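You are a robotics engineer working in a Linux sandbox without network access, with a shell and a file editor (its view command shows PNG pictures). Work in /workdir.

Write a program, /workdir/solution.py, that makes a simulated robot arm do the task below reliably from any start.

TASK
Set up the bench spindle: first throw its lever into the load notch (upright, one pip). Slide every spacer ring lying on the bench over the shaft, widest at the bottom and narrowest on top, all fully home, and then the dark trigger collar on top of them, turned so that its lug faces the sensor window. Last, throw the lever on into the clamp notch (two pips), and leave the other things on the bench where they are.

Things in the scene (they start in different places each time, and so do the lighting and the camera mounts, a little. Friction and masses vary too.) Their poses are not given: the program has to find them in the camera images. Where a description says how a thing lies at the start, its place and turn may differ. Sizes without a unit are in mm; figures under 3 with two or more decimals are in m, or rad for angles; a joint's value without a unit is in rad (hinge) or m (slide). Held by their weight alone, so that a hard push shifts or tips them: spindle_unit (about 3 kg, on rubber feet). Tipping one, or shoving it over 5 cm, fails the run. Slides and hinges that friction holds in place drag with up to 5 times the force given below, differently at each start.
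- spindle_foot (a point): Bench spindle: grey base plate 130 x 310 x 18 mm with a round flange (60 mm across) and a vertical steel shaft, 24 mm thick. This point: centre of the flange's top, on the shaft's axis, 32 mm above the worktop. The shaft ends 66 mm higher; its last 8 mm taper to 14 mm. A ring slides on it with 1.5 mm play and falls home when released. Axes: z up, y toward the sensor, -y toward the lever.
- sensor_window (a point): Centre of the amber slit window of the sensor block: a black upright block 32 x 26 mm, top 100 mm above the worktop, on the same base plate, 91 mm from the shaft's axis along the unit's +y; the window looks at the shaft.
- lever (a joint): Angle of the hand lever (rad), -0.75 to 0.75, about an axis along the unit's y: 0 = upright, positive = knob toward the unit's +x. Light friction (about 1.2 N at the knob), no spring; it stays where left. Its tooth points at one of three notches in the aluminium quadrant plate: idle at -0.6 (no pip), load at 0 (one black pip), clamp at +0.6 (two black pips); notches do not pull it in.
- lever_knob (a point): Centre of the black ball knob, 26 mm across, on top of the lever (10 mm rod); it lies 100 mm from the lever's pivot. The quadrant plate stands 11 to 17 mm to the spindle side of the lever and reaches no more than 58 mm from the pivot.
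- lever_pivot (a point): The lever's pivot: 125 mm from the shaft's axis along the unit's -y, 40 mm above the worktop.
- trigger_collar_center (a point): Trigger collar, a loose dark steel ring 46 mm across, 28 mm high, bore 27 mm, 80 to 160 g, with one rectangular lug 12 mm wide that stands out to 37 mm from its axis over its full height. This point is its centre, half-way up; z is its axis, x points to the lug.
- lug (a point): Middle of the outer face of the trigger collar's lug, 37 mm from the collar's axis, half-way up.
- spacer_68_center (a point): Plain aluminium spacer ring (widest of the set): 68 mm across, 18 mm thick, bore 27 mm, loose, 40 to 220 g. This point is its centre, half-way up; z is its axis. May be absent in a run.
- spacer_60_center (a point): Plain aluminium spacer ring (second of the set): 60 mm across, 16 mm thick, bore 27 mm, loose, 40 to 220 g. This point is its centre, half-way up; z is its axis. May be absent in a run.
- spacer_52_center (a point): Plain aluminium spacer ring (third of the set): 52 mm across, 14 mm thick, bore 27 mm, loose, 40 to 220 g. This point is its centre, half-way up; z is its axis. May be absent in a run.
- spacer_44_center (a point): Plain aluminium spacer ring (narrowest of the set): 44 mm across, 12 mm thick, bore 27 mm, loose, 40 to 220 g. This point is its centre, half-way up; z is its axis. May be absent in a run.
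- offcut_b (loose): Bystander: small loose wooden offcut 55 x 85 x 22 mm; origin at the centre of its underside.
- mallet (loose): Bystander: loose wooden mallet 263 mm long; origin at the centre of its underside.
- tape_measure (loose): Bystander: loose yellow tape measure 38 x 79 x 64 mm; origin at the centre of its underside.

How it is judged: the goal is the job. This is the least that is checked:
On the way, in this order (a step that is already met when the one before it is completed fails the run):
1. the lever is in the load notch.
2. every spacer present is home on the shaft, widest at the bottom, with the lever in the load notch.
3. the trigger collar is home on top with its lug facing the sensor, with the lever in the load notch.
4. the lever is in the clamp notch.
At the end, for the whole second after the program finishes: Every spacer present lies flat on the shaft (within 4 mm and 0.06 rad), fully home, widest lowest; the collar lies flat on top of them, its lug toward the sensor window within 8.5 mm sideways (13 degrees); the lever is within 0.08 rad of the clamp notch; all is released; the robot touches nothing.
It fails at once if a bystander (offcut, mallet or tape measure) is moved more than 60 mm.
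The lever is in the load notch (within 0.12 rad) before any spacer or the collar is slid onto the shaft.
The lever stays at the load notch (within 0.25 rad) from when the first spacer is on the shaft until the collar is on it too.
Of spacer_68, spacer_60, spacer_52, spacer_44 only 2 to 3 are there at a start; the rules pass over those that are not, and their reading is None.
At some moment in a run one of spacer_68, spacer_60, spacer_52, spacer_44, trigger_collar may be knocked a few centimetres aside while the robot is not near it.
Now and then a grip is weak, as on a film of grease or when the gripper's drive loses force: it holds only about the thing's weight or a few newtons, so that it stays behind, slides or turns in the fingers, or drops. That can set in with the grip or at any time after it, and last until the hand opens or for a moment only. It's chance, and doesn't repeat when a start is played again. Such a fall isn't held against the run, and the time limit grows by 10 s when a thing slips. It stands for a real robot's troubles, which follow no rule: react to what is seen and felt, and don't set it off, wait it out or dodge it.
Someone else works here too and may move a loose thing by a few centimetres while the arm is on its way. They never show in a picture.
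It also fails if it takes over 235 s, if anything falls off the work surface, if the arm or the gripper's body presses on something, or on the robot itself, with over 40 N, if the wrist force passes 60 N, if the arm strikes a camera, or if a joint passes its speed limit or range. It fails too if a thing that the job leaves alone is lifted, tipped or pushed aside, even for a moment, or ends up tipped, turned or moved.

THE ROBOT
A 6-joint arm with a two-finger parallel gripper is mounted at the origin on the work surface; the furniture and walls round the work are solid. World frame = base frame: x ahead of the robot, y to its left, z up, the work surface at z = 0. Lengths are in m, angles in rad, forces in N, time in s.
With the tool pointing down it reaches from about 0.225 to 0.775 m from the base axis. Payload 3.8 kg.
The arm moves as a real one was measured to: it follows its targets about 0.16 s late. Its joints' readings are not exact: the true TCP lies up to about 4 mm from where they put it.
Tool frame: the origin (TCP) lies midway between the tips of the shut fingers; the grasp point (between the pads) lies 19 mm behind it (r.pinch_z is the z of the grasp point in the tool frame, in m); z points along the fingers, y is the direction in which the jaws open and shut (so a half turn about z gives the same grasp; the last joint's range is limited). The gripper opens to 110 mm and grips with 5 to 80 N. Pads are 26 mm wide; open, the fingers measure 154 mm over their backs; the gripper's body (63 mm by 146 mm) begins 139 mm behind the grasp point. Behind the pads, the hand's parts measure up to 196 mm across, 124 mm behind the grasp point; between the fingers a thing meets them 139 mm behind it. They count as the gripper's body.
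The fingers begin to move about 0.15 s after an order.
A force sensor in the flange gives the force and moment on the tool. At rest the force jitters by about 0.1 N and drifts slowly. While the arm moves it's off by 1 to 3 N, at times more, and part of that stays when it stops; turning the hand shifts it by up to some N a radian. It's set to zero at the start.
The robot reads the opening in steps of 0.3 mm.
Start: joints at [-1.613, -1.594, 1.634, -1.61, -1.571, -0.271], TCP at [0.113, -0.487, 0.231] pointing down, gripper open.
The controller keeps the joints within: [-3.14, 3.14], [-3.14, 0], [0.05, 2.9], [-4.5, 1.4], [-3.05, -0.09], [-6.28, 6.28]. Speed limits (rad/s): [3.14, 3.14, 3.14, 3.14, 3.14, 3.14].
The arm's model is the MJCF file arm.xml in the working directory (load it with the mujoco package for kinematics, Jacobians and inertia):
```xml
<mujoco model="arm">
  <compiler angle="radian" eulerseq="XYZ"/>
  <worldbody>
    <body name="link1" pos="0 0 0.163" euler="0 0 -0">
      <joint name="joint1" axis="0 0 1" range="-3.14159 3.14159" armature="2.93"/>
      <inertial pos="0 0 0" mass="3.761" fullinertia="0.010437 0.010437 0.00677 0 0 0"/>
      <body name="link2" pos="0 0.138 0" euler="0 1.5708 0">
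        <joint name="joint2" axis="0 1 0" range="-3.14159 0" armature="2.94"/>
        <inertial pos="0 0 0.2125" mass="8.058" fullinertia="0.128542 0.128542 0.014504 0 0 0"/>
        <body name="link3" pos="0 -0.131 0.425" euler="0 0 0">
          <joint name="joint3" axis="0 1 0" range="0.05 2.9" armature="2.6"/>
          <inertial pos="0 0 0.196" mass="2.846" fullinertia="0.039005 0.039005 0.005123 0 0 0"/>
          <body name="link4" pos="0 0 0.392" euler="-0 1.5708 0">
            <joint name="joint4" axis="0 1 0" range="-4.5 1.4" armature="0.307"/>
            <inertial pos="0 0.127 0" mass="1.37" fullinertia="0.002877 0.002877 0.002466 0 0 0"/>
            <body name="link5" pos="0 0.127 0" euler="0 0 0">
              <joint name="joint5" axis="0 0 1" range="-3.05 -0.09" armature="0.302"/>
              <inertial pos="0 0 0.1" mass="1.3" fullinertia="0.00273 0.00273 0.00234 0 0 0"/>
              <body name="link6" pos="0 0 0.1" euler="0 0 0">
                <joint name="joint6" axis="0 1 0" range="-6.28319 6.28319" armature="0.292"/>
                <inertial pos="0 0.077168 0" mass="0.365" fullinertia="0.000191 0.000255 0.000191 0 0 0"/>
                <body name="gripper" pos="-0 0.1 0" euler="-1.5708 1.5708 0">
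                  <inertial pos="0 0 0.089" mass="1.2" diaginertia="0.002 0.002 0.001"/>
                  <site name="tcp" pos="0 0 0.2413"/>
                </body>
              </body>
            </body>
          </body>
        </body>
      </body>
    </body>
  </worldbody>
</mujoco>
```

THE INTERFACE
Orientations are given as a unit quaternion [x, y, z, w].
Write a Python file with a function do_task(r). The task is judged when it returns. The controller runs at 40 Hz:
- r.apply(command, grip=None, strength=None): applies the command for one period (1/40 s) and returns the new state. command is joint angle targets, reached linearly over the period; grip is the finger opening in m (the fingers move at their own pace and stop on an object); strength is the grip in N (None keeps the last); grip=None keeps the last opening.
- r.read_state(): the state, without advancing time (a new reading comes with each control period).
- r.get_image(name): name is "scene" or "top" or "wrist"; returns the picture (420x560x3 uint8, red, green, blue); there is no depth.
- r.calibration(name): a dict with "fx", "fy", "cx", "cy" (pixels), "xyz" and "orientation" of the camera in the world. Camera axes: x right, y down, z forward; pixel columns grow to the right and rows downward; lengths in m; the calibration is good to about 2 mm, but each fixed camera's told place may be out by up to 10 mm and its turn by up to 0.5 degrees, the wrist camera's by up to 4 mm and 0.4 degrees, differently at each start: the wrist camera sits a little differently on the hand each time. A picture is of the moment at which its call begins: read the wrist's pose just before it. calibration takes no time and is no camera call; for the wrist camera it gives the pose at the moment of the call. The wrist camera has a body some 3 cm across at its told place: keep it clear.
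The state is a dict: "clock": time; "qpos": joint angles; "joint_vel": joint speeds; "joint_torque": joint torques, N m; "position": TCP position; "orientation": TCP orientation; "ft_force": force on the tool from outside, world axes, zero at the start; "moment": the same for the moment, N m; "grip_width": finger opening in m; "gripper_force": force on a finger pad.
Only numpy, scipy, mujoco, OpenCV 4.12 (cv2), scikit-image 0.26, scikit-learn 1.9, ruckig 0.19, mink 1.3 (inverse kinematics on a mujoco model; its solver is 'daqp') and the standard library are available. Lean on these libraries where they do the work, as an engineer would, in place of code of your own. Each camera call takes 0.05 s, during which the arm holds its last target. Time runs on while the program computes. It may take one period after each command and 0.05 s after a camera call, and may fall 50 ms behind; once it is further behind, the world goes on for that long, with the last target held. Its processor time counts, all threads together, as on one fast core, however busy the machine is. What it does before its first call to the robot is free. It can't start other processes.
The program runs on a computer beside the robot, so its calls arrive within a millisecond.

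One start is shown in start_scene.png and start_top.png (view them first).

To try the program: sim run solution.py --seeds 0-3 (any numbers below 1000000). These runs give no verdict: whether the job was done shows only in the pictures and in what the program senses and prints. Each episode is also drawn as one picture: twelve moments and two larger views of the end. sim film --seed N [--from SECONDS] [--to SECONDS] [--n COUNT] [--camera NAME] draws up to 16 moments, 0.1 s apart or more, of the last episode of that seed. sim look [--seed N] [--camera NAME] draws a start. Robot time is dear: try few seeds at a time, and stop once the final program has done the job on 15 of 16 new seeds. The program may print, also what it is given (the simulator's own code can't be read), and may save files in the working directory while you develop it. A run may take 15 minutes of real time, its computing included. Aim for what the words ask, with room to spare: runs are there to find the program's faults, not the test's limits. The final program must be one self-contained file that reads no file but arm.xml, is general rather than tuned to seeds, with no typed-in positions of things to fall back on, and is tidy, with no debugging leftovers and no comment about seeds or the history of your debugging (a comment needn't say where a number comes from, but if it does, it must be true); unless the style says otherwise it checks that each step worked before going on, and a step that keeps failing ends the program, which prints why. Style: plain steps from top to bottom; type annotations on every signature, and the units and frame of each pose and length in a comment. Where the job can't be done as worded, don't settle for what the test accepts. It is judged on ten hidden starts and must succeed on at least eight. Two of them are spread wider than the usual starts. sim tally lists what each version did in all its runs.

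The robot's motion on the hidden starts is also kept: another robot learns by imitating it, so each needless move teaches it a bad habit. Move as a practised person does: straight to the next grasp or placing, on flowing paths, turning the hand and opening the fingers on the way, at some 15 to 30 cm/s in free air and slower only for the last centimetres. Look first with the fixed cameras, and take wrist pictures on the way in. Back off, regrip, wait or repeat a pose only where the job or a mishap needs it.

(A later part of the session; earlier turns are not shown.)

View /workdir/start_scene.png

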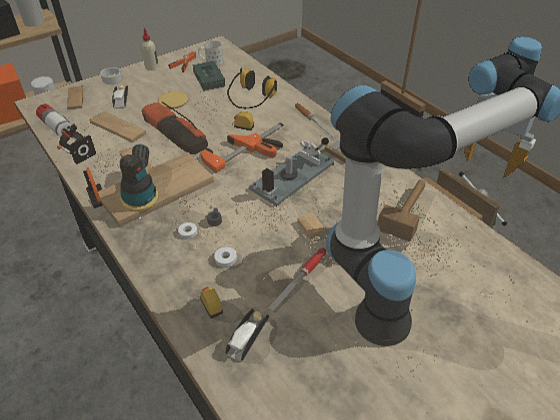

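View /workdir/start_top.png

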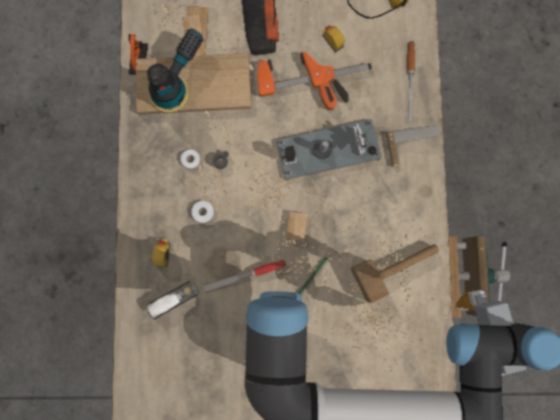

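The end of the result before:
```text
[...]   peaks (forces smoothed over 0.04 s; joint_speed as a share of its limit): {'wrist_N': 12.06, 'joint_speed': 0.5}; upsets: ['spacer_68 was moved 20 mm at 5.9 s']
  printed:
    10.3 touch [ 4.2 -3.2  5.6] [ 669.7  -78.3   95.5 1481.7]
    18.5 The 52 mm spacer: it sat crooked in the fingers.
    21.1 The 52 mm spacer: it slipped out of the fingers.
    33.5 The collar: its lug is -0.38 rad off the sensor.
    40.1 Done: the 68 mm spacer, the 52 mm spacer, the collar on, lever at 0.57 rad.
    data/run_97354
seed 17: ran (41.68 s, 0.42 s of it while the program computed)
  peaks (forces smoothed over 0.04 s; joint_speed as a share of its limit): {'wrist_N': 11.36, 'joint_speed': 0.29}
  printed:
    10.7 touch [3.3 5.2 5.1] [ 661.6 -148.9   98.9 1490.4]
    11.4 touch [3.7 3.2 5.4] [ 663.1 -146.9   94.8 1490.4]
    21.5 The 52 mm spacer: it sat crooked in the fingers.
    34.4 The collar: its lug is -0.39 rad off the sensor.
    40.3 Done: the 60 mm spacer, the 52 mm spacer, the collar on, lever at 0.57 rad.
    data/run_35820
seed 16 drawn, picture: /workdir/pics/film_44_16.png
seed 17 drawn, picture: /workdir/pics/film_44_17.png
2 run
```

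```bash
cd /workdir; sim film --seed 12 --from 35 --to 43 --n 12; python3 dev/log.py 76969 46.3 48.6 3; grep lever data/run_76969.txt; sed -n '/^# ---.* the steps/,$p' solution.py
```

View /workdir/pics/film_42_12.png

```text
picture: /workdir/pics/part_0_12.png
46.31 [ 538.1 -133.5  169.9] [-0.9  0.2  1.7] 50.0 0.0
46.43 [ 535.8 -143.2  173.7] [-1.1  0.8  0.4] 50.0 0.0
46.51 [ 535.3 -145.2  174.4] [-1.   1.3  0.9] 50.0 0.0
46.58 [ 535.  -146.1  173.9] [-1.5  1.3  1.4] 50.0 0.0
46.66 [ 534.9 -146.4  171.1] [-0.6  0.9  2.1] 50.0 0.0
46.73 [ 535.  -146.6  165.1] [-0.7  1.3  1.1] 50.0 0.0
46.81 [ 534.9 -146.6  156.4] [-1.   1.5  1.3] 50.0 0.0
46.88 [ 534.8 -146.6  146.7] [-0.9  1.2  1.7] 50.0 0.0
46.96 [ 534.7 -146.5  138.2] [-1.   0.7 -0.4] 50.0 0.0
47.03 [ 535.5 -146.6  132.6] [-1.5  1.  -0.6] 50.0 0.0
47.11 [ 538.2 -147.1  129.3] [-2.   1.6  0.5] 50.0 0.0
47.18 [ 543.6 -148.3  127.3] [-1.6  1.3 -0.5] 50.0 0.0
47.26 [ 550.5 -149.6  125.5] [-7.6  3.5  5.1] 50.0 3.2
47.33 [ 558.5 -151.2  124. ] [-6.9  2.9  5.2] 50.0 3.0
47.41 [ 566.9 -152.8  122.5] [-7.3  2.7  5.2] 50.0 2.8
47.48 [ 575.6 -154.5  121. ] [-5.4  1.8  4.5] 50.0 2.6
47.56 [ 584.2 -156.2  119.4] [-5.9  0.9  3.1] 50.0 2.6
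47.63 [ 592.1 -157.6  117.6] [-6.9  1.1  0.2] 50.0 3.2
47.71 [ 598.2 -158.7  116. ] [-8.3  1.3 -3. ] 50.0 3.9
47.78 [ 601.7 -159.4  114.9] [-10.2   1.1  -5. ] 50.0 4.4
47.86 [ 603.3 -159.7  114.3] [-10.1   2.2  -4.9] 50.0 4.3
47.93 [ 603.4 -159.7  114.3] [-8.2  1.7 -3.9] 50.0 3.4
48.01 [ 602.2 -159.4  114.8] [-0.6  1.8 -0. ] 50.0 0.3
48.08 [ 599.3 -158.9  116. ] [-1.   2.   0.1] 50.0 0.0
48.16 [ 596.1 -158.2  119. ] [-0.5  0.9 -0.6] 50.0 0.0
48.23 [ 594.2 -157.9  124.9] [-1.5  1.5 -0.8] 50.0 0.0
48.36 [ 593.3 -157.8  139.6] [-0.1  1.   0.8] 50.0 0.0
48.43 [ 593.1 -157.8  147. ] [0.1 1.2 0.6] 50.0 0.0
48.51 [ 593.1 -157.8  152.5] [-0.7  0.9  1.4] 50.0 0.0
0.00 p1 find_lever -0.625
2.00 p2 find_lever None
2.40 p3 find_lever -0.625
4.38 p4 find_lever -0.022
45.96 p33 find_lever -0.025
46.33 p34 find_lever -0.027
48.26 p35 find_lever 0.563
48.51 Done: the 60 mm spacer, the 52 mm spacer, the 44 mm spacer, the collar on, lever at 0.56 rad.
# ---------------------------------------------------------------- the steps

def throw_lever(arm: Arm, bench: Bench, notch: float) -> None:
    """Straddle the knob and sweep it to the notch (rad) with the inside of a finger."""
    gap = 0.012  # m from each finger to the knob

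    def at_knob(angle: float, aside: float, above: float) -> Array:
        """Hand pose this far (m) along the unit's x and z from the knob at this angle (rad)."""
        tcp = knob_centre(bench.unit, angle) + rotation(bench.unit) @ [aside, 0, above]
        return np.array([*tcp, arm.nearest_yaw(bench.sensor_yaw, np.pi)])

    for _ in range(TRIES):
        try:
            arm.opening = 2 * (KNOB_RADIUS + gap)
            arm.aim(at_knob(bench.lever, 0.0, 0.035))
            for left in (0.06, 0.0005):
                arm.run(until_left=left)
                seen = bench.update_lever(arm.look())
                arm.aim(at_knob(bench.lever, 0.0, 0.035))
            if not seen:
                raise Mishap("its knob is not to be seen")
            arm.run(until_left=0.012)
            arm.aim(at_knob(bench.lever, 0.0, -0.012), APPROACH_SPEED)
            arm.run(until_left=0.006)

            # Where the lever leans away, the fingertip stays higher, to clear the rod.
            depth = 0.012 - 0.008 * abs(notch)
            arm.aim(at_knob(notch, (gap + PAD_GIVE) * np.sign(notch - bench.lever), -depth), 0.12)
            arm.run()
            arm.aim(at_knob(notch, 0.0, -depth))  # off the knob first, or rising drags it along
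            arm.run(until_left=gap - 0.001)
            arm.aim(at_knob(notch, 0.0, 0.035))
            arm.run(until_left=0.015)
            if bench.update_lever(arm.look()) and abs(bench.lever - notch) < 0.05:
                return
            raise Mishap(f"it is not seen in its notch (last seen at {bench.lever:.2f} rad)")
        except Mishap as mishap:
            print(f"The lever: {mishap}.")
            arm.rise(LEVER_PIVOT[2] + LEVER_LENGTH + 0.035)
    raise StepFailed(f"the lever does not go to {notch} rad")


def choose_grasp(arm: Arm, bench: Bench, ring: Ring) -> Array:
    """The hand pose for gripping a ring that leaves room for the fingers and needs least turning."""
    if slant(ring.pose) > 0.15:  # across the level diameter
        yaws = np.arctan2(ring.pose[5], ring.pose[4]) + np.pi / 2 + np.linspace(-0.3, 0.3, 7)
        awkward = 0.5 * np.abs(yaws - yaws.mean())
    elif ring.is_collar:  # with the lug between the fingers
        yaws = ring.pose[3] + np.linspace(-0.5, 0.5, 11)
        awkward = 2.5 * np.abs(yaws - yaws.mean())
    else:
        yaws = bench.sensor_yaw + np.linspace(-np.pi / 2, np.pi / 2, 37)
        awkward = 1.2 * np.abs(yaws - yaws.mean())
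    yaws = np.array([arm.nearest_yaw(yaw, np.pi) for yaw in yaws])
    fingers = np.array([x + 1j * side * (ring.diameter / 2 + JAW_GAP + y)
                        for x in (-PAD_HALF_WIDTH, 0, PAD_HALF_WIDTH)
                        for y in (0, FINGER_THICKNESS / 2, FINGER_THICKNESS) for side in (-1, 1)])
    turned = np.exp(1j * yaws)[:, None] * fingers
    room = bench.clearance(ring, ring.pose[:2] + np.dstack([turned.real, turned.imag]))
    cramped = np.clip(1 - room / 0.010, 0, 1)
    cost = 6 * cramped.max(axis=1) + 10 * cramped.mean(axis=1) + awkward + abs(yaws - arm.goal[3])
    middle = to_world(ring.pose, np.array([0, 0, -ring.thickness / 2]))
    z = max(middle[2] - ring.thickness / 2, 0.0) + TIP_CLEARANCE
    return np.array([*middle[:2], z, yaws[cost.argmin()]])


def pick_up(arm: Arm, bench: Bench, ring: Ring) -> Array:
    """Grip a ring and start to lift it. Returns its pose in the hand frame."""
    near = np.linalg.norm(ring.pose[:2] - arm.goal[:2]) < 0.05
    hover_z = max(LOW_HOVER_Z if near else CARRY_Z, ring.pose[2] + 0.04)  # m, world

    def head_for_ring() -> Array:
        """Steer to above the ring as last seen, and return the hand pose for gripping it."""
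        grasp = choose_grasp(arm, bench, ring)
        arm.aim(np.array([*grasp[:2], hover_z, grasp[3]]))
        return grasp

    head_for_ring()
    arm.run(until_left=max(0.06, arm.left() - 0.08))
    arm.opening = ring.diameter + 2 * JAW_GAP
    for left in (0.06, 0.02, 0.0):
        arm.run(until_left=left)
        view = arm.look()
        if bench.update_ring(view, ring):
            break
    else:
        raise Mishap("it is not where it was")
    arm.tick()
    bench.update_clutter(view)
    grasp = head_for_ring()
    arm.run(until_left=0.03)
    arm.aim(grasp, APPROACH_SPEED)

    # A last look, while the fingers can still stop short of a ring that has been moved.
    arm.run(until_left=ring.thickness + 0.012)
    if not bench.update_ring(arm.look(), ring):
        arm.brake()
        raise Mishap("it is not where it was")
    middle = to_world(ring.pose, np.array([0, 0, -ring.thickness / 2]))
    if np.any(np.abs(to_local(flat_pose(*grasp), middle)[:2]) > [PAD_HALF_WIDTH, JAW_GAP - 0.002]):
        arm.brake()
        raise Mishap("it has moved")
    arm.aim(np.array([*middle[:2], *grasp[2:]]))
    arm.run()
    if not arm.grip(ring.diameter):
        raise Mishap(f"the fingers closed to {arm.state['grip_width'] * 1000:.0f} mm")

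    held = flat_pose(*to_local(arm.pose, ring.pose[:3]), wrap(ring.pose[3] - arm.pose[3]))
    held[1] = 0.0  # the jaws centre it
    bench.clutter = bench.clutter_without(ring)
    arm.aim_z(CARRY_Z)
    arm.run(until_left=0.095 if grasp[2] < 0.008 else 0.02)
    return held


def see_held(arm: Arm, view: View, ring: Ring, held: Array) -> Array | None:
    """The pose (hand frame) of the ring last known at `held`, or None if it is not level."""
    guess = flat_pose(*to_world(arm.pose, held[:3]), arm.pose[3] + held[3])
    fit = fit_ring(view, ring, find_rims(view, ring, guess, 0.012), tilt=0.15, rise=0.0003)
    if fit.support < 0.45 or slant(fit.pose) > 0.16:
        return None
    return flat_pose(*to_local(arm.pose, fit.pose[:3]), wrap(fit.pose[3] - arm.pose[3]))


def go_to_clear_patch(arm: Arm, bench: Bench, ring: Ring, length: float) -> None:
    """Carry a ring to above bare worktop that also runs `length` (m) along the hand frame's -y."""
    places = arm.goal[:2] + np.vstack([r * spokes(24)[:, :2] for r in np.linspace(0, 0.3, 21)])
    lane = np.linspace(0, -length, 6)[:, None] * rotation(flat_pose(*arm.goal))[:2, 1]
    room = bench.clearance(ring, places[:, None] + lane).min(axis=1)
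    lack = np.maximum(ring.diameter / 2 + 0.04 - room, 0)
    hard_to_reach = np.abs(np.linalg.norm(places, axis=1) - np.mean(REACH)) > 0.18
    cost = 20 * lack + hard_to_reach + np.linalg.norm(places - arm.goal[:2], axis=1)
    arm.aim_z(CARRY_Z)
    arm.run(until_left=0.02)
    arm.aim(np.array([*places[cost.argmin()], CARRY_Z, arm.goal[3]]))
    arm.run(until_left=0.01)


def set_down(arm: Arm, bench: Bench, ring: Ring) -> None:
    """Lower a badly held ring onto the nearest clear patch of the worktop."""
    arm.brake()
    go_to_clear_patch(arm, bench, ring, 0.0)
    arm.aim_z(ring.diameter / 2 + 0.02)
    arm.run(until_left=0.01)
    arm.aim_z(TIP_CLEARANCE, THREADING_SPEED)
    arm.run_until_touch()


def thread_on(arm: Arm, bench: Bench, ring: Ring, held: Array) -> bool:
    """Carry the ring, which is at `held` in the hand frame, to the shaft and slide it on.

    Returns whether it went all the way down to its seat in the fingers.
    """
    def over_shaft() -> Array:
        """Hand pose that puts the ring on the shaft's axis, and a lug toward the sensor."""
        yaw = arm.nearest_yaw(bench.sensor_yaw - (held[3] if ring.is_collar else 0.0))
        offset = rotation(flat_pose(0, 0, 0, yaw)) @ held[:3]
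        return np.array([*(bench.unit[:2] - offset[:2]), arm.goal[2], yaw])

    def look_and_steer() -> float:
        """Correct the aim from a picture of the ring and the unit; returns by how much (m)."""
        nonlocal held
        view = arm.look()
        held = see_held(arm, view, ring, held)
        if held is None:
            set_down(arm, bench, ring)
            raise Mishap("it sat crooked in the fingers")
        rim = (ring.diameter / 2 + 0.001) * spokes(16) + held[:3]
        view.hide(to_world(arm.pose, np.vstack([rim, rim - [0, 0, ring.thickness]])))
        bench.update_unit(view)
        before = arm.goal
        arm.aim(over_shaft(), APPROACH_SPEED)
        return np.linalg.norm(arm.goal[:2] - before[:2])

    arm.aim(over_shaft())
    arm.run(until_left=0.04)
    look_and_steer()
    arm.run(until_left=0.012)
    arm.aim_z(CARRY_Z - 0.016, THREADING_SPEED)
    arm.run(until_left=0.008)
    for _ in range(TRIES):
        if look_and_steer() < 0.004:
            break
        arm.run()

    underside = held[2] - ring.thickness  # m above the TCP
    for _ in range(TRIES):
        arm.aim_z(bench.seat + 0.003 - underside, THREADING_SPEED)
        force = arm.run_until_touch()
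        if force is None or arm.goal[2] + underside < SHAFT_TOP - 0.014:
            return arm.goal[2] + underside < bench.seat + 0.006
        # It rests on the taper, which pushes it toward the shaft's axis.
        arm.aim(arm.goal + [*(0.002 * force[:2] / max(np.linalg.norm(force[:2]), 2.0)), 0, 0])
        arm.rise(arm.goal[2] + 0.006)
    set_down(arm, bench, ring)
    raise Mishap("it does not go onto the shaft")


def see_on_shaft(view: View, bench: Bench, ring: Ring) -> float | None:
    """How far (rad) a ring that shows fully home is turned off its mark, or None if it does not."""
    def telling_edges(eye: Array) -> Array:
        """The rims that neither the shaft hides nor the ring below mimics (eye: m, ring frame)."""
        edges = ring.visible_edges(eye)
        return edges[facing(edges, eye) | (ring.is_collar & (edges[:, 2] == 0))]

    home = bench.home(ring)
    spread = np.array([0.001, 0.001, 1e-5, 0.1 if ring.is_collar else 1e-5, 1e-5, 1e-5])
    fit = fit_edges(view, telling_edges, home, spread, (4, 3, 3))
    if ring.is_collar:  # its own rims are faint, dark on dark
        return wrap(find_lug(view, fit.pose) - home[3]) if fit.support > 0.37 else None
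    return 0.0 if fit.support > GOOD_SUPPORT else None


def regrip_on_shaft(arm: Arm, bench: Bench, ring: Ring, off_mark: float) -> bool:
    """Feel for a ring on its seat and turn it back by `off_mark` (rad); say whether it is there."""
    arm.opening = ring.diameter + 2 * JAW_GAP
    yaw = arm.nearest_yaw(bench.sensor_yaw + off_mark, np.pi)
    arm.aim(np.array([*bench.unit[:2], CARRY_Z, yaw]))
    arm.run(until_left=0.004)
    arm.aim_z(bench.home(ring)[2] - ring.thickness + TIP_CLEARANCE + 0.002, THREADING_SPEED)
    there = arm.run_until_touch() is None and arm.grip(ring.diameter)
    if there and off_mark:
        arm.aim(arm.goal + [0, 0, 0.002, -off_mark], APPROACH_SPEED)
        arm.run()
    let_go(arm, bench, ring)
    return there


def let_go(arm: Arm, bench: Bench, ring: Ring) -> None:
    """Release a ring on the shaft and rise until the hand may set off again."""
    arm.release(ring.diameter)
    bench.follow_rings(arm.look_from("top"))  # while the fingers open
    arm.wait(0.075)
    arm.aim_z(CARRY_Z)
    arm.run(until_left=np.clip(arm.left() - 0.025, 0.0, 0.045))


def find_stray(view: View, ring: Ring, near: Array, tilts: Array) -> bool:
    """Look for a ring round a place (x, y in m, world), lying at any of these tilts (rad)."""
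    fits = []
    for tilt in tilts:
        angle = np.linalg.norm(tilt)
        height = ring.diameter / 2 * np.sin(angle) + ring.thickness * np.cos(angle)  # m
        fits += [find_ring(view, ring, np.array([*near, floor + height, 0.0, *tilt]), 0.18)
                 for floor in (0.0, PLATE_TOP)]
    best = max(fits, key=lambda fit: fit.support)
    if best.support > 0.6:
        ring.pose = best.pose
    return best.support > 0.6


def lay_flat(arm: Arm, bench: Bench, ring: Ring, standing: Array) -> None:
    """Pinch a ring that stands on its rim at this pose (world), lean it over and let it tip."""
    lean, bite = 0.78, 0.018  # rad; m from the ring's top down to the fingertips
    ring.pose = standing
    arm.opening = ring.thickness + 3 * JAW_GAP
    arm.aim(np.array([*standing[:2], CARRY_Z, arm.nearest_yaw(standing[3], np.pi)]))
    arm.run(until_left=0.015)
    arm.aim_z(ring.diameter - bite, APPROACH_SPEED)
    if arm.run_until_touch() is not None or not arm.grip(ring.thickness):
        return
    arm.held_width = None  # if it drops now, the next look finds it
    bench.clutter = bench.clutter_without(ring)
    go_to_clear_patch(arm, bench, ring, 0.18)
    arm.aim_z((ring.diameter - bite) * np.cos(lean) + ring.thickness / 2 * np.sin(lean) + 0.004,
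              THREADING_SPEED)
    arm.lean_to(lean)
    arm.run_until_touch()
    arm.release(ring.thickness)
    arm.wait(0.15)
    back = rotation(flat_pose(*arm.goal)) @ [0, -0.05, 0.03]  # out from under the ring
    arm.aim(arm.goal + [*back, 0], APPROACH_SPEED)
    arm.run(until_left=0.02)
    arm.aim(np.array([*(arm.goal - [*back, 0])[:2], SEARCH_Z, arm.goal[3]]))
    arm.lean_to(0.0)


def search_from_top(arm: Arm, bench: Bench, ring: Ring) -> Array:
    """Clear the top camera's view and find a lost ring with it; returns x, y (m, world)."""
    lost_at, last_seen = arm.goal[:2], ring.pose
    arm.rise(SEARCH_Z)
    arm.aim(np.array([*knob_centre(bench.unit, LOAD_NOTCH)[:2], SEARCH_Z, arm.goal[3]]))
    arm.run()
    top = arm.look_from("top")
    bench.follow_rings(top)
    pose = find_standing(top, ring, lost_at, 0.5) if ring.pose is last_seen else ring.pose
    if pose is None:
        raise StepFailed(f"{ring} is not to be found")
    return pose[:2]


def recover(arm: Arm, bench: Bench, ring: Ring) -> bool:
    """Find a ring again after a mishap. Returns whether it has ended up on its seat after all."""
    over_shaft = np.linalg.norm(arm.goal[:2] - bench.unit[:2]) < 0.02
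    arm.release(ring.diameter)
    arm.wait(0.15)
    arm.rise(LOW_HOVER_Z if arm.pose[2] < 0.06 and not over_shaft else CARRY_Z)
    view = arm.look()
    bench.update_unit(view)
    if over_shaft and see_on_shaft(view, bench, ring) is not None:
        return True
    if find_stray(bench.hide_others(view, ring), ring, arm.goal[:2], LEVEL):
        return False

    for _ in range(TRIES):
        arm.opening = FULL_OPENING  # for a wider view
        arm.rise(SEARCH_Z)
        view = bench.hide_others(arm.look(), ring)
        if find_stray(view, ring, arm.goal[:2], LEVEL):
            return False
        if (standing := find_standing(view, ring, arm.goal[:2])) is not None:
            lay_flat(arm, bench, ring, standing)
        elif find_stray(view, ring, arm.goal[:2], LEANING):
            return False
        elif over_shaft and regrip_on_shaft(arm, bench, ring, 0.0):
            return True
        else:
            over_shaft = False
            arm.aim(np.array([*search_from_top(arm, bench, ring), SEARCH_Z, arm.goal[3]]))
    raise StepFailed(f"{ring} does not lie so that it can be gripped")


def mount(arm: Arm, bench: Bench, ring: Ring) -> None:
    """Put a ring onto the shaft; it must be felt or seen to be home."""
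    for _ in range(TRIES):
        try:
            held = pick_up(arm, bench, ring)
            seated = thread_on(arm, bench, ring, held)
            let_go(arm, bench, ring)
            if not seated and see_on_shaft(arm.look(), bench, ring) is None:
                raise Mishap("it does not show on its seat")
        except Mishap as mishap:
            print(f"{str(ring).capitalize()}: {mishap}.")
            if not recover(arm, bench, ring):
                continue
        bench.stack.append(ring)
        return
    raise StepFailed(f"{ring} is not on the shaft after {TRIES} tries")


def check_lug(arm: Arm, bench: Bench) -> None:
    """See that the collar's lug faces the sensor, and turn it there if it does not."""
    collar = bench.rings[-1]
    for _ in range(TRIES):
        off_mark = see_on_shaft(arm.look(), bench, collar)
        if off_mark is None:
            arm.rise(arm.goal[2] + 0.015)
        elif abs(off_mark) > 0.13:
            print(f"The collar: its lug is {off_mark:.2f} rad off the sensor.")
            regrip_on_shaft(arm, bench, collar, off_mark)
        else:
            return
    raise StepFailed("the collar is not seen home with its lug toward the sensor")


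def do_task(r: Any) -> None:
    """Do the whole job with the robot `r`."""
    cv2.setNumThreads(1)
    try:
        arm = Arm(r)
        bench = Bench(arm.look_from("top"))
        throw_lever(arm, bench, LOAD_NOTCH)
        for ring in bench.rings:
            mount(arm, bench, ring)
        check_lug(arm, bench)
        throw_lever(arm, bench, CLAMP_NOTCH)
        arm.run()
        print(f"Done: {', '.join(map(str, bench.rings))} on, lever at {bench.lever:.2f} rad.")
    except (StepFailed, Mishap) as reason:
        print(f"Stopped: {reason}.")
```

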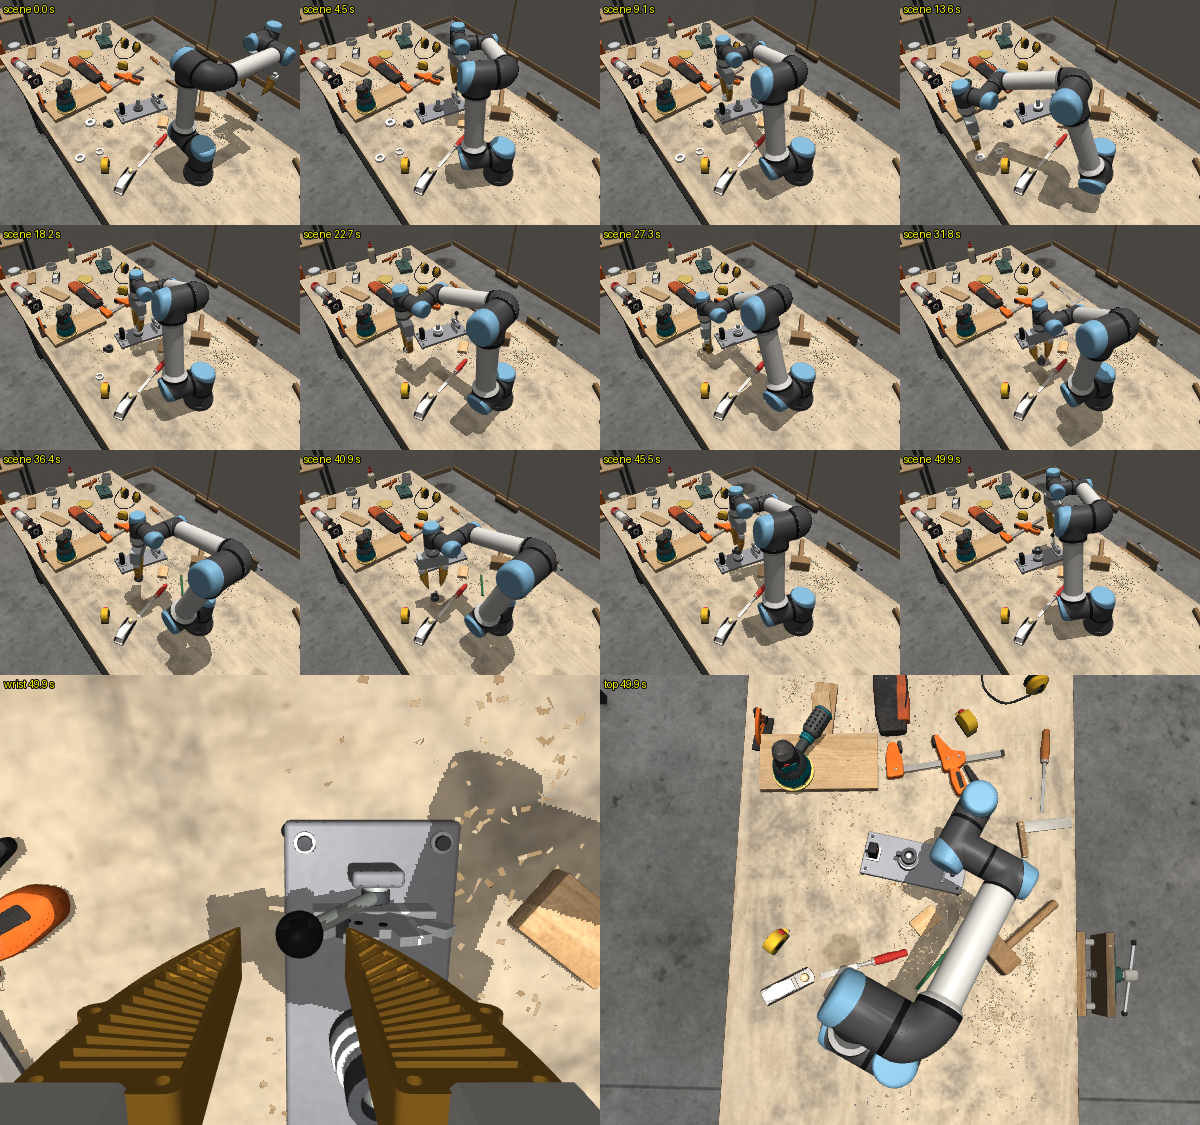

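```bash
cd /workdir; PYTHONPATH=dev python3 - <<'E'
from ed import *
between("    span = 21","def survey_rings",'''    smooth = cv2.GaussianBlur(metal, (0, 0), 1.5)
    radius = np.hypot(*np.mgrid[-21:22, -21:22]) * MAP_CELL  # m from a template's middle
    templates = []  # (picture, mask) of each spacer size
    for diameter, _ in SPACER_SIZES:
        face = (radius > BORE_RADIUS - 0.001) & (radius < diameter / 2 + 0.001)
        templates.append((cv2.GaussianBlur(face.astype(np.float32), (0, 0), 1.3),
                          (radius < diameter / 2 + 0.009).astype(np.uint8)))
    bore = templates[0][0][11:-11, 11:-11]
    holes = cv2.filter2D(metal, -1, (bore - bore.mean()) / (bore.var() * bore.size))
    peaks = (holes == cv2.dilate(holes, np.ones((21, 21)))) & (holes > 0.6 * METAL_BLUE)

    sightings = []
    for cell in np.argwhere(peaks)[:, ::-1].astype(float):
        patch = cv2.getRectSubPix(metal, (47, 47), cell)
        likeness = np.array([cv2.matchTemplate(patch, picture, cv2.TM_CCOEFF_NORMED, mask=mask).max()
                             for picture, mask in templates])
        if likeness.max() > 0.72:
            place = MAP_CORNER + MAP_CELL * cell
            light = brightness(top, flat_pose(*place, 0.010), SPACER_SIZES[likeness.argmax()][0])
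            around = cell + (LUG_REACH - 0.005) / MAP_CELL * spokes(72)[:, :2]
            lug = cv2.remap(smooth, around[None].astype(np.float32), None, cv2.INTER_LINEAR).argmax()
            sightings.append(Sighting(place, 2 * np.pi * lug / len(around), likeness, light))
    return sightings


''')
between("            # Where the lever leans away","            arm.run()\n            arm.aim(at_knob(notch, 0.0, -depth",'''            # Where the lever leans away, the fingertip stays higher to clear the rod, and so
            # yields more.
            depth = 0.012 - 0.008 * abs(notch)  # m below the knob's centre
            beyond = gap + PAD_GIVE * (1.3 + 1.7 * abs(notch))  # m past the knob's place
            arm.aim(at_knob(notch, beyond * np.sign(notch - bench.lever), -depth), 0.12)
''')
rep('''        off_mark = see_on_shaft(arm.look(), bench, collar)
        if off_mark is None:
''','''        view = arm.look()
        off_mark = see_on_shaft(view, bench, collar)
        if off_mark is None:
            bench.update_unit(view)
''')
rep("  unit   origin","  hand   origin at the TCP, x along tool x, z up\n  unit   origin")
rep('''        posts = [(self.unit, FLANGE_RADIUS, self.seat), (self.unit, BORE_RADIUS, SHAFT_TOP)]
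        posts += [(to_world(self.unit, np.array([0, SENSOR_Y, 0])), 0.022, SENSOR_TOP)]
''','''        sensor = to_world(self.unit, np.array([0, SENSOR_Y, 0]))
        posts = [(self.unit, FLANGE_RADIUS, self.seat), (self.unit, BORE_RADIUS, SHAFT_TOP),
                 (sensor, 0.022, SENSOR_TOP)]  # (place in the world, radius, height), all in m
''')
rep("not in self.stack]  # (pose, radius, height)","not in self.stack]")
save()
E
cat > dev/t1.py <<'E'
from rp import *
import inspect
np.set_printoptions(precision=2)
exec(inspect.getsource(spot_rings).replace('> 0.72','> 0.5').replace('def spot_rings','def sr'))
for f in sorted(glob.glob('data/probe_*')):
    d=pickle.load(open(f,'rb'));v=View(*d['top']);t=time.process_time();s=sr(v);t=time.process_time()-t
    print(f'{t:.3f}',[f'{k.likeness.argmax()}:{k.likeness.max():.2f}/{np.sort(k.likeness)[-2]:.2f}' for k in sorted(s,key=lambda k:k.light)])
E
python3 dev/t1.py; python3 dev/t3.py | head -18 | cut -c1-25 | tr '\n' ' '; awk 'length>100{print FILENAME": "FNR": "$0}' solution.py
```

```text
1.016 ['3:0.89/0.76', '2:0.66/0.65', '3:0.97/0.86', '0:0.99/0.86', '1:0.98/0.90']
0.902 ['3:0.89/0.79', '2:0.67/0.64', '3:0.98/0.82', '1:0.99/0.90']
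0.965 ['3:0.86/0.77', '2:0.63/0.63', '2:0.93/0.85', '0:0.97/0.82', '1:0.96/0.91']
0.821 ['3:0.83/0.74', '2:0.66/0.65', '2:0.98/0.88', '1:0.98/0.87']
1.371 ['3:0.86/0.73', '2:0.68/0.58', '1:0.98/0.88', '3:0.97/0.84', '2:0.98/0.86']
1.856 ['3:0.86/0.76', '2:0.70/0.60', '1:0.98/0.88', '2:0.97/0.88', '0:0.98/0.79']
1.200 ['3:0.88/0.77', '1:0.98/0.89', '0:0.99/0.89', '2:0.70/0.64', '2:0.98/0.88']
1.626 ['3:0.85/0.74', '2:0.68/0.62', '3:0.97/0.85', '0:0.99/0.86', '1:0.99/0.87']
1.396 ['3:0.86/0.77', '2:0.66/0.56', '3:0.94/0.85', '0:0.96/0.72', '1:0.94/0.91']
1.633 ['3:0.88/0.79', '2:0.68/0.62', '3:0.99/0.82', '2:0.98/0.87', '0:0.98/0.84']
0.942 ['3:0.86/0.77', '2:0.66/0.64', '1:0.98/0.89', '0:0.98/0.84']
1.068 ['3:0.85/0.74', '2:0.60/0.60', '3:0.97/0.80', '1:0.98/0.88', '0:0.99/0.88']
1.504 ['3:0.87/0.74', '2:0.68/0.63', '3:0.98/0.85', '2:0.98/0.88', '1:0.98/0.89']
1.099 ['3:0.84/0.73', '2:0.65/0.65', '2:0.99/0.88', '0:0.99/0.87']
0.933 ['3:0.86/0.79', '2:0.66/0.65', '3:0.98/0.85', '1:0.98/0.90']
1.250 ['3:0.89/0.79', '2:0.98/0.89', '2:0.72/0.65', '0:0.99/0.90']
data/run_09182.pkl 2.76 1 data/run_10919.pkl -0.05  data/run_12260.pkl 0.02 1 data/run_16994.pkl 0.03 0 data/run_35820.pkl 0.04 1 data/run_39513.pkl -0.01  data/run_39979.pkl -0.1 1 data/run_43736.pkl -1.81  data/run_52146.pkl -0.05  data/run_53484.pkl 0.04 1 data/run_63070.pkl 0.05 0 data/run_65285.pkl -0.03  data/run_68429.pkl 0.0 1. data/run_76969.pkl -1.79  data/run_81297.pkl -0.02  data/run_89152.pkl 0.83 0 data/run_95389.pkl 0.09 1 data/run_97354.pkl 0.01 1 solution.py: 368:         return (view.sample(view.project(to_world(unturned, points))) @ (DARKER + BLUER)).mean(axis=1)
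solution.py: 372:     turned = np.concatenate([LUG_EDGES[:, [x]] * out + LUG_EDGES[:, [x + 1]] * side for x in (0, 3)],
solution.py: 511:         likeness = np.array([cv2.matchTemplate(patch, picture, cv2.TM_CCOEFF_NORMED, mask=mask).max()
solution.py: 517:             lug = cv2.remap(smooth, around[None].astype(np.float32), None, cv2.INTER_LINEAR).argmax()
solution.py: 781:             size = COLLAR_SIZE if sighting.light < -0.25 else SPACER_SIZES[sighting.likeness.argmax()]
solution.py: 872:     """The hand pose for gripping a ring that leaves room for the fingers and needs least turning."""
```

```bash
cd /workdir; PYTHONPATH=dev python3 - <<'E'
from ed import *
between("    templates = []","def survey_rings",'''
    def template(diameter: float, extent: float) -> Array:
        """Picture of a ring out to the radius `extent` (m), with zero mean and unit norm."""
        face = (radius > BORE_RADIUS - 0.001) & (radius < diameter / 2 + 0.001)
        picture = cv2.GaussianBlur(face.astype(np.float32), (0, 0), 1.3)
        picture = (picture - picture[radius < extent].mean()) * (radius < extent)
        return picture / np.linalg.norm(picture)

    def match(picture: Array, cell: Array) -> float:
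        """Best correlation of a template with the map, within two cells of this one."""
        patch = cv2.getRectSubPix(metal, np.add(picture.shape, 4), cell)
        windows = np.lib.stride_tricks.sliding_window_view(patch, picture.shape)[..., picture != 0]
        norms = windows.std(axis=-1) * np.sqrt(windows.shape[-1])
        return np.max(windows @ picture[picture != 0] / norms)

    spacers = [template(diameter, diameter / 2 + 0.011) for diameter, _ in SPACER_SIZES]
    holes = cv2.filter2D(metal, -1, template(SPACER_SIZES[-1][0], 0.020))
    peaks = (holes == cv2.dilate(holes, np.ones((21, 21)))) & (holes > 4 * METAL_BLUE)
    sightings = []
    for cell in np.argwhere(peaks)[:, ::-1].astype(float):
        likeness = np.array([match(picture, cell) for picture in spacers])
        if likeness.max() < 0.75:
            continue
        place = MAP_CORNER + MAP_CELL * cell
        light = brightness(top, flat_pose(*place, 0.010), SPACER_SIZES[likeness.argmax()][0])
        if likeness.max() > 0.82 or light < COLLAR_LIGHT:  # the lug spoils the collar's likeness
            around = (cell + (LUG_REACH - 0.005) / MAP_CELL * spokes(72)[:, :2]).astype(np.float32)
            lug = cv2.remap(smooth, around[None], None, cv2.INTER_LINEAR).argmax()
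            sightings.append(Sighting(place, 2 * np.pi * lug / len(around), likeness, light))
    return sightings


''')
rep("            size = COLLAR_SIZE if sighting.light < -0.25 else","            dark = sighting.light < COLLAR_LIGHT\n            size = COLLAR_SIZE if dark else")
rep("BLUR_TIME = ","COLLAR_LIGHT = -0.25  # from the top, only the collar's log brightness over the worktop's is lower\nBLUR_TIME = ")
rep("        return (view.sample(view.project(to_world(unturned, points))) @ (DARKER + BLUER)).mean(axis=1)","        layers = view.sample(view.project(to_world(unturned, points)))\n        return layers.mean(axis=1) @ (DARKER + BLUER)")
between("    turned = np.concatenate","    score = np.sum(flanks","    turned = np.dstack([LUG_EDGES[:, [x]] * out + LUG_EDGES[:, [x + 1]] * side for x in (0, 3)])\n")
rep("The hand pose for gripping a ring that leaves room for the fingers and needs least turning.","The hand pose for gripping a ring, with room for the fingers and the least turning.")
save()
E
sed -i "s/.replace('> 0.72','> 0.5')/.replace('< 0.75','< 0.55').replace('> 0.82','> 0.5').replace('likeness, light))','likeness, holes[int(cell[1]),int(cell[0])]))')/; s/\[-2\]:.2f}/[-2]:.2f} {k.light:.1f}/" dev/t1.py; python3 dev/t1.py;  awk 'length>100{print FILENAME": "FNR": "$0}' solution.py
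```

```text
0.064 ['3:0.98/0.87 3.6', '2:0.64/0.63 3.7', '0:0.99/0.87 4.1', '1:0.98/0.90 4.2', '3:0.88/0.77 5.2']
0.091 ['2:0.65/0.62 3.7', '3:0.99/0.83 4.1', '1:0.99/0.91 4.5', '3:0.89/0.80 5.7']
0.089 ['2:0.62/0.61 3.5', '1:0.96/0.92 4.0', '0:0.97/0.83 4.2', '2:0.94/0.86 4.5', '3:0.85/0.79 4.9']
0.055 ['2:0.65/0.64 3.6', '1:0.98/0.88 4.1', '2:0.98/0.89 4.6', '3:0.83/0.76 4.8']
0.099 ['2:0.65/0.58 2.7', '3:0.86/0.74 4.4', '3:0.98/0.85 4.9', '1:0.98/0.89 5.0', '2:0.98/0.87 5.4']
0.176 ['2:0.68/0.61 3.1', '1:0.98/0.89 4.3', '3:0.86/0.77 4.7', '0:0.98/0.81 4.9', '2:0.97/0.89 5.1']
0.093 ['2:0.69/0.62 3.0', '1:0.98/0.90 4.1', '0:0.99/0.90 4.4', '2:0.98/0.89 4.5', '3:0.88/0.79 4.5']
0.122 ['2:0.66/0.59 3.6', '3:0.98/0.86 4.7', '3:0.85/0.75 5.2', '1:0.99/0.89 5.3', '0:0.99/0.87 5.3']
0.143 ['2:0.65/0.57 2.3', '3:0.95/0.86 4.7', '0:0.96/0.76 4.8', '3:0.85/0.78 4.8', '1:0.95/0.91 4.8']
0.109 ['2:0.66/0.60 3.4', '0:0.98/0.85 4.5', '3:0.88/0.81 5.0', '3:0.99/0.83 5.1', '2:0.98/0.88 5.3']
0.076 ['2:0.64/0.63 3.6', '3:0.86/0.79 3.9', '1:0.98/0.90 4.2', '0:0.98/0.85 4.6']
0.068 ['2:0.59/0.58 3.1', '3:0.97/0.82 3.8', '1:0.98/0.89 4.1', '0:0.99/0.89 4.2', '3:0.85/0.76 4.6']
0.089 ['2:0.66/0.61 3.6', '3:0.98/0.86 4.4', '2:0.98/0.89 4.6', '1:0.98/0.89 4.8', '3:0.87/0.75 5.2']
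0.065 ['2:0.63/0.63 3.5', '3:0.84/0.74 4.7', '2:0.99/0.89 5.1', '0:0.99/0.88 5.4']
0.055 ['2:0.64/0.63 3.4', '1:0.98/0.91 4.0', '3:0.98/0.86 4.1', '3:0.86/0.80 4.5']
0.065 ['3:0.89/0.81 3.6', '2:0.71/0.64 3.8', '0:0.99/0.90 4.7', '2:0.99/0.90 5.0']
```

```bash
cd /workdir; sed -i 's/holes > 4 \* METAL_BLUE/holes > 5.5 * METAL_BLUE/' solution.py; sed -i 's/        likeness = np.array(\[match(picture, cell) for picture in spacers\])/        place = MAP_CORNER + MAP_CELL * cell\n        if not REACH[0] < np.linalg.norm(place) < REACH[1]:\n            continue\n&/' solution.py; PYTHONPATH=dev python3 - <<'E'
from ed import *
rep("            continue\n        place = MAP_CORNER + MAP_CELL * cell\n        light","            continue\n        light")
rep("REACH = (0.21, 0.80)  # m from the base axis","REACH = (0.21, 0.81)  # m from the base axis, with room for the top camera's error")
save()
E
OPENBLAS_NUM_THREADS=1 python3 dev/t1.py | cut -c1-6 | tr '\n' ' '; time sim run solution.py --seeds 100-107
```

```text
0.058  0.077  0.065  0.056  0.072  0.076  0.087  0.054  0.059  0.056  0.047  0.059  0.049  0.049  0.050  0.063  seed 100: ran (41.92 s, 2.02 s of it while the program computed)
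  peaks (forces smoothed over 0.04 s; joint_speed as a share of its limit): {'wrist_N': 15.51, 'joint_speed': 0.6}; upsets: ['trigger_collar knocked at 7.1 s']
  printed:
    The 44 mm spacer: it does not show on its seat.
    Done: the 68 mm spacer, the 60 mm spacer, the 44 mm spacer, the collar on, lever at 0.59 rad.
seed 101: ran (36.3 s, 0.82 s of it while the program computed)
  peaks (forces smoothed over 0.04 s; joint_speed as a share of its limit): {'wrist_N': 10.12, 'joint_speed': 0.32}; upsets: ['spacer_68 knocked at 25.5 s']
  printed:
    Done: the 68 mm spacer, the 52 mm spacer, the 44 mm spacer, the collar on, lever at 0.60 rad.
seed 102: ran (33.63 s, 0.68 s of it while the program computed)
  peaks (forces smoothed over 0.04 s; joint_speed as a share of its limit): {'wrist_N': 33.53, 'joint_speed': 0.61}; upsets: ['spacer_68 was moved 26 mm at 7.8 s', 'spacer_52 knocked at 11.6 s']
  printed:
    The collar: the hand ran into something.
    Done: the 68 mm spacer, the 52 mm spacer, the collar on, lever at 0.61 rad.
seed 103: ran (30.89 s, 1.07 s of it while the program computed)
  peaks (forces smoothed over 0.04 s; joint_speed as a share of its limit): {'wrist_N': 12.65, 'joint_speed': 0.41}; upsets: ['spacer_68 was moved 18 mm at 6.9 s', 'spacer_44 knocked at 19.7 s']
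  printed:
    Done: the 68 mm spacer, the 44 mm spacer, the collar on, lever at 0.61 rad.
seed 104: ran (34.68 s, 0.26 s of it while the program computed)
  peaks (forces smoothed over 0.04 s; joint_speed as a share of its limit): {'wrist_N': 11.24, 'joint_speed': 0.39}; upsets: ['spacer_68 knocked at 25.0 s']
  printed:
    Done: the 68 mm spacer, the 60 mm spacer, the 44 mm spacer, the collar on, lever at 0.59 rad.
seed 105: ran (35.02 s, 0.82 s of it while the program computed)
  peaks (forces smoothed over 0.04 s; joint_speed as a share of its limit): {'wrist_N': 11.84, 'joint_speed': 0.33}; upsets: ['spacer_68 was moved 29 mm at 4.2 s', 'spacer_60 knocked at 25.3 s']
  printed:
    Done: the 68 mm spacer, the 60 mm spacer, the 44 mm spacer, the collar on, lever at 0.57 rad.
seed 106: ran (35.93 s, 0.07 s of it while the program computed)
  peaks (forces smoothed over 0.04 s; joint_speed as a share of its limit): {'wrist_N': 10.73, 'joint_speed': 0.24}
  printed:
    The lever: its knob is not to be seen.
    Done: the 60 mm spacer, the 52 mm spacer, the 44 mm spacer, the collar on, lever at 0.61 rad.
seed 107: ran (28.78 s, 0.18 s of it while the program computed)
  peaks (forces smoothed over 0.04 s; joint_speed as a share of its limit): {'wrist_N': 7.0, 'joint_speed': 0.68}
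  printed:
    Done: the 60 mm spacer, the 52 mm spacer, the collar on, lever at 0.62 rad.
seed 100 drawn, picture: /workdir/pics/film_52_100.png
seed 101 drawn, picture: /workdir/pics/film_52_101.png
seed 102 drawn, picture: /workdir/pics/film_52_102.png
seed 103 drawn, picture: /workdir/pics/film_52_103.png
seed 104 drawn, picture: /workdir/pics/film_52_104.png
seed 105 drawn, picture: /workdir/pics/film_52_105.png
seed 106 drawn, picture: /workdir/pics/film_52_106.png
seed 107 drawn, picture: /workdir/pics/film_52_107.png
8 run

real	7m36.024s
user	0m0.041s
sys	0m0.018s
```

```bash
cd /workdir; cat solution.py dev/tail.py > dev/rec.py; sim run dev/rec.py --seeds 100,102,106 | tee dev/o.txt; for k in $(grep -o 'run_[0-9]*' dev/o.txt); do echo $k; grep -B9 -A4 "The " data/$k.txt; python3 dev/stall.py ${k#run_}; done
```

```text
seed 100: ran (42.38 s, 0.33 s of it while the program computed)
  peaks (forces smoothed over 0.04 s; joint_speed as a share of its limit): {'wrist_N': 15.5, 'joint_speed': 0.6}; upsets: ['trigger_collar knocked at 6.8 s']
  printed:
    8.2 The 68 mm spacer: it slipped out of the fingers.
    18.2 The 60 mm spacer: it slipped out of the fingers.
    41.0 Done: the 68 mm spacer, the 60 mm spacer, the 44 mm spacer, the collar on, lever at 0.59 rad.
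    data/run_78316
seed 102: ran (33.25 s, 0.33 s of it while the program computed)
  peaks (forces smoothed over 0.04 s; joint_speed as a share of its limit): {'wrist_N': 33.6, 'joint_speed': 0.6}; upsets: ['spacer_68 was moved 26 mm at 7.1 s', 'spacer_52 knocked at 11.0 s']
  printed:
    22.8 The collar: the hand ran into something.
    31.8 Done: the 68 mm spacer, the 52 mm spacer, the collar on, lever at 0.62 rad.
    data/run_64540
seed 106: ran (35.83 s)
  peaks (forces smoothed over 0.04 s; joint_speed as a share of its limit): {'wrist_N': 10.76, 'joint_speed': 0.24}
  printed:
    2.5 The lever: its knob is not to be seen.
    34.5 Done: the 60 mm spacer, the 52 mm spacer, the 44 mm spacer, the collar on, lever at 0.60 rad.
    data/run_43273
seed 100 drawn, picture: /workdir/pics/film_55_100.png
seed 102 drawn, picture: /workdir/pics/film_55_102.png
seed 106 drawn, picture: /workdir/pics/film_55_106.png
3 run
run_78316
1.45 p2 fit_unit None
1.92 p3 fit_unit [ 492.2 -147.9 -276.4]
1.92 p3 find_lever -0.647
4.07 p4 fit_unit [ 491.4 -148.7 -274. ]
4.07 p4 find_lever -0.012
4.07 p4 choose_grasp [ 426.   240.     4.5 1296.8]
6.15 p5 fit_ring the 68 mm spacer [431.6 258.   18.    0.    0.    0. ] 0.59
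6.22 p5 choose_grasp [ 431.6  258.     4.5 1296.8]
7.12 p6 fit_ring the 68 mm spacer [432.3 253.8  18.    0.    0.    0. ] 0.89
8.18 The 68 mm spacer: it slipped out of the fingers.
8.88 p7 fit_unit None
8.88 p7 fit_ring the 68 mm spacer [431.7 254.7  18.    0.    0.   -0. ] 0.94
8.88 p7 fit_ring the 68 mm spacer [430.1 248.8  36.    0.    0.   -0. ] 0.47
8.88 p7 choose_grasp [ 431.7  254.7    4.5 1296.8]
--
12.03 p10 see_held [    0.8     0.3    13.2 -1296.9]
12.03 p10 fit_unit [ 492.7 -151.6 -275.6]
12.40 p11 fit_ring the 68 mm spacer [ 490.8 -143.3  138.9   -0.6    9.5   -3.7] 0.72
12.40 p11 see_held [    0.9     0.2    13.3 -1296.9]
12.40 p11 fit_unit [ 491.8 -150.9 -274.3]
14.25 p12 choose_grasp [ 494.   376.     4.5 1296.5]
16.20 p13 fit_ring the 60 mm spacer [ 500.5  396.    16.  1309.     0.    -0. ] 0.62
16.27 p13 choose_grasp [ 500.5  396.     4.5 1296.5]
17.20 p14 fit_ring the 60 mm spacer [ 500.9  391.    16.  1309.     0.    -0. ] 0.91
18.25 The 60 mm spacer: it slipped out of the fingers.
18.95 p15 fit_unit None
18.95 p15 fit_ring the 60 mm spacer [496. 393.  16.   0.   0.  -0.] 0.94
18.95 p15 fit_ring the 60 mm spacer [494.7 386.9  34.    0.    0.    0. ] 0.44
18.95 p15 choose_grasp [ 496.   393.     4.5 1296.5]
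78316 [(0.0, 0.12), (1.4, 0.14), (4.1, 0.23)]
run_64540
18.11 p12 see_held [    0.3    -0.1     9.2 -1890.8]
18.11 p12 fit_unit [ 663.4  -85.6 -116.2]
18.48 p13 fit_ring the 52 mm spacer [ 663.3  -81.8  135.  -437.    39.8  -24.8] 0.65
18.48 p13 see_held [    0.1     0.2     9.2 -1890.8]
18.48 p13 fit_unit [ 662.8  -85.5 -115.5]
20.01 p14 choose_grasp [ 506.     8.     4.5 1396.3]
20.71 p15 fit_ring the collar [ 492.7   -0.2   28.  2841.6    0.     0. ] 0.64
20.78 p15 choose_grasp [ 492.7   -0.2    4.5 2941.6]
22.53 p16 fit_ring the collar [ 493.8   -0.1   28.  1350.3    0.     0. ] 0.68
22.78 The collar: the hand ran into something.
23.63 p17 fit_unit None
23.63 p17 fit_ring the collar [ 493.5   -7.3   28.  1307.4    0.     0. ] 0.75
23.63 p17 fit_ring the collar [ 500.8   -9.6   46.  1393.4    0.     0. ] 0.33
23.63 p17 choose_grasp [ 493.5   -7.3    4.5 4449. ]
64540 [(0.0, 0.12), (8.6, 0.18), (15.9, 0.18)]
run_43273
0.00 p0 wrist_mount_error [-0.1 -0.3  0.3]
0.00 p1 find_lever -0.657
2.10 p2 fit_unit None
2.48 p3 fit_unit [619.4 -46.4 -19.9]
2.48 p3 find_lever None
2.48 The lever: its knob is not to be seen.
3.05 p4 fit_unit [619.3 -46.4 -19.6]
3.05 p4 find_lever -0.655
3.48 p5 fit_unit [619.1 -46.9 -20.9]
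3.48 p5 find_lever -0.647
43273 [(0.0, 0.12)]
```

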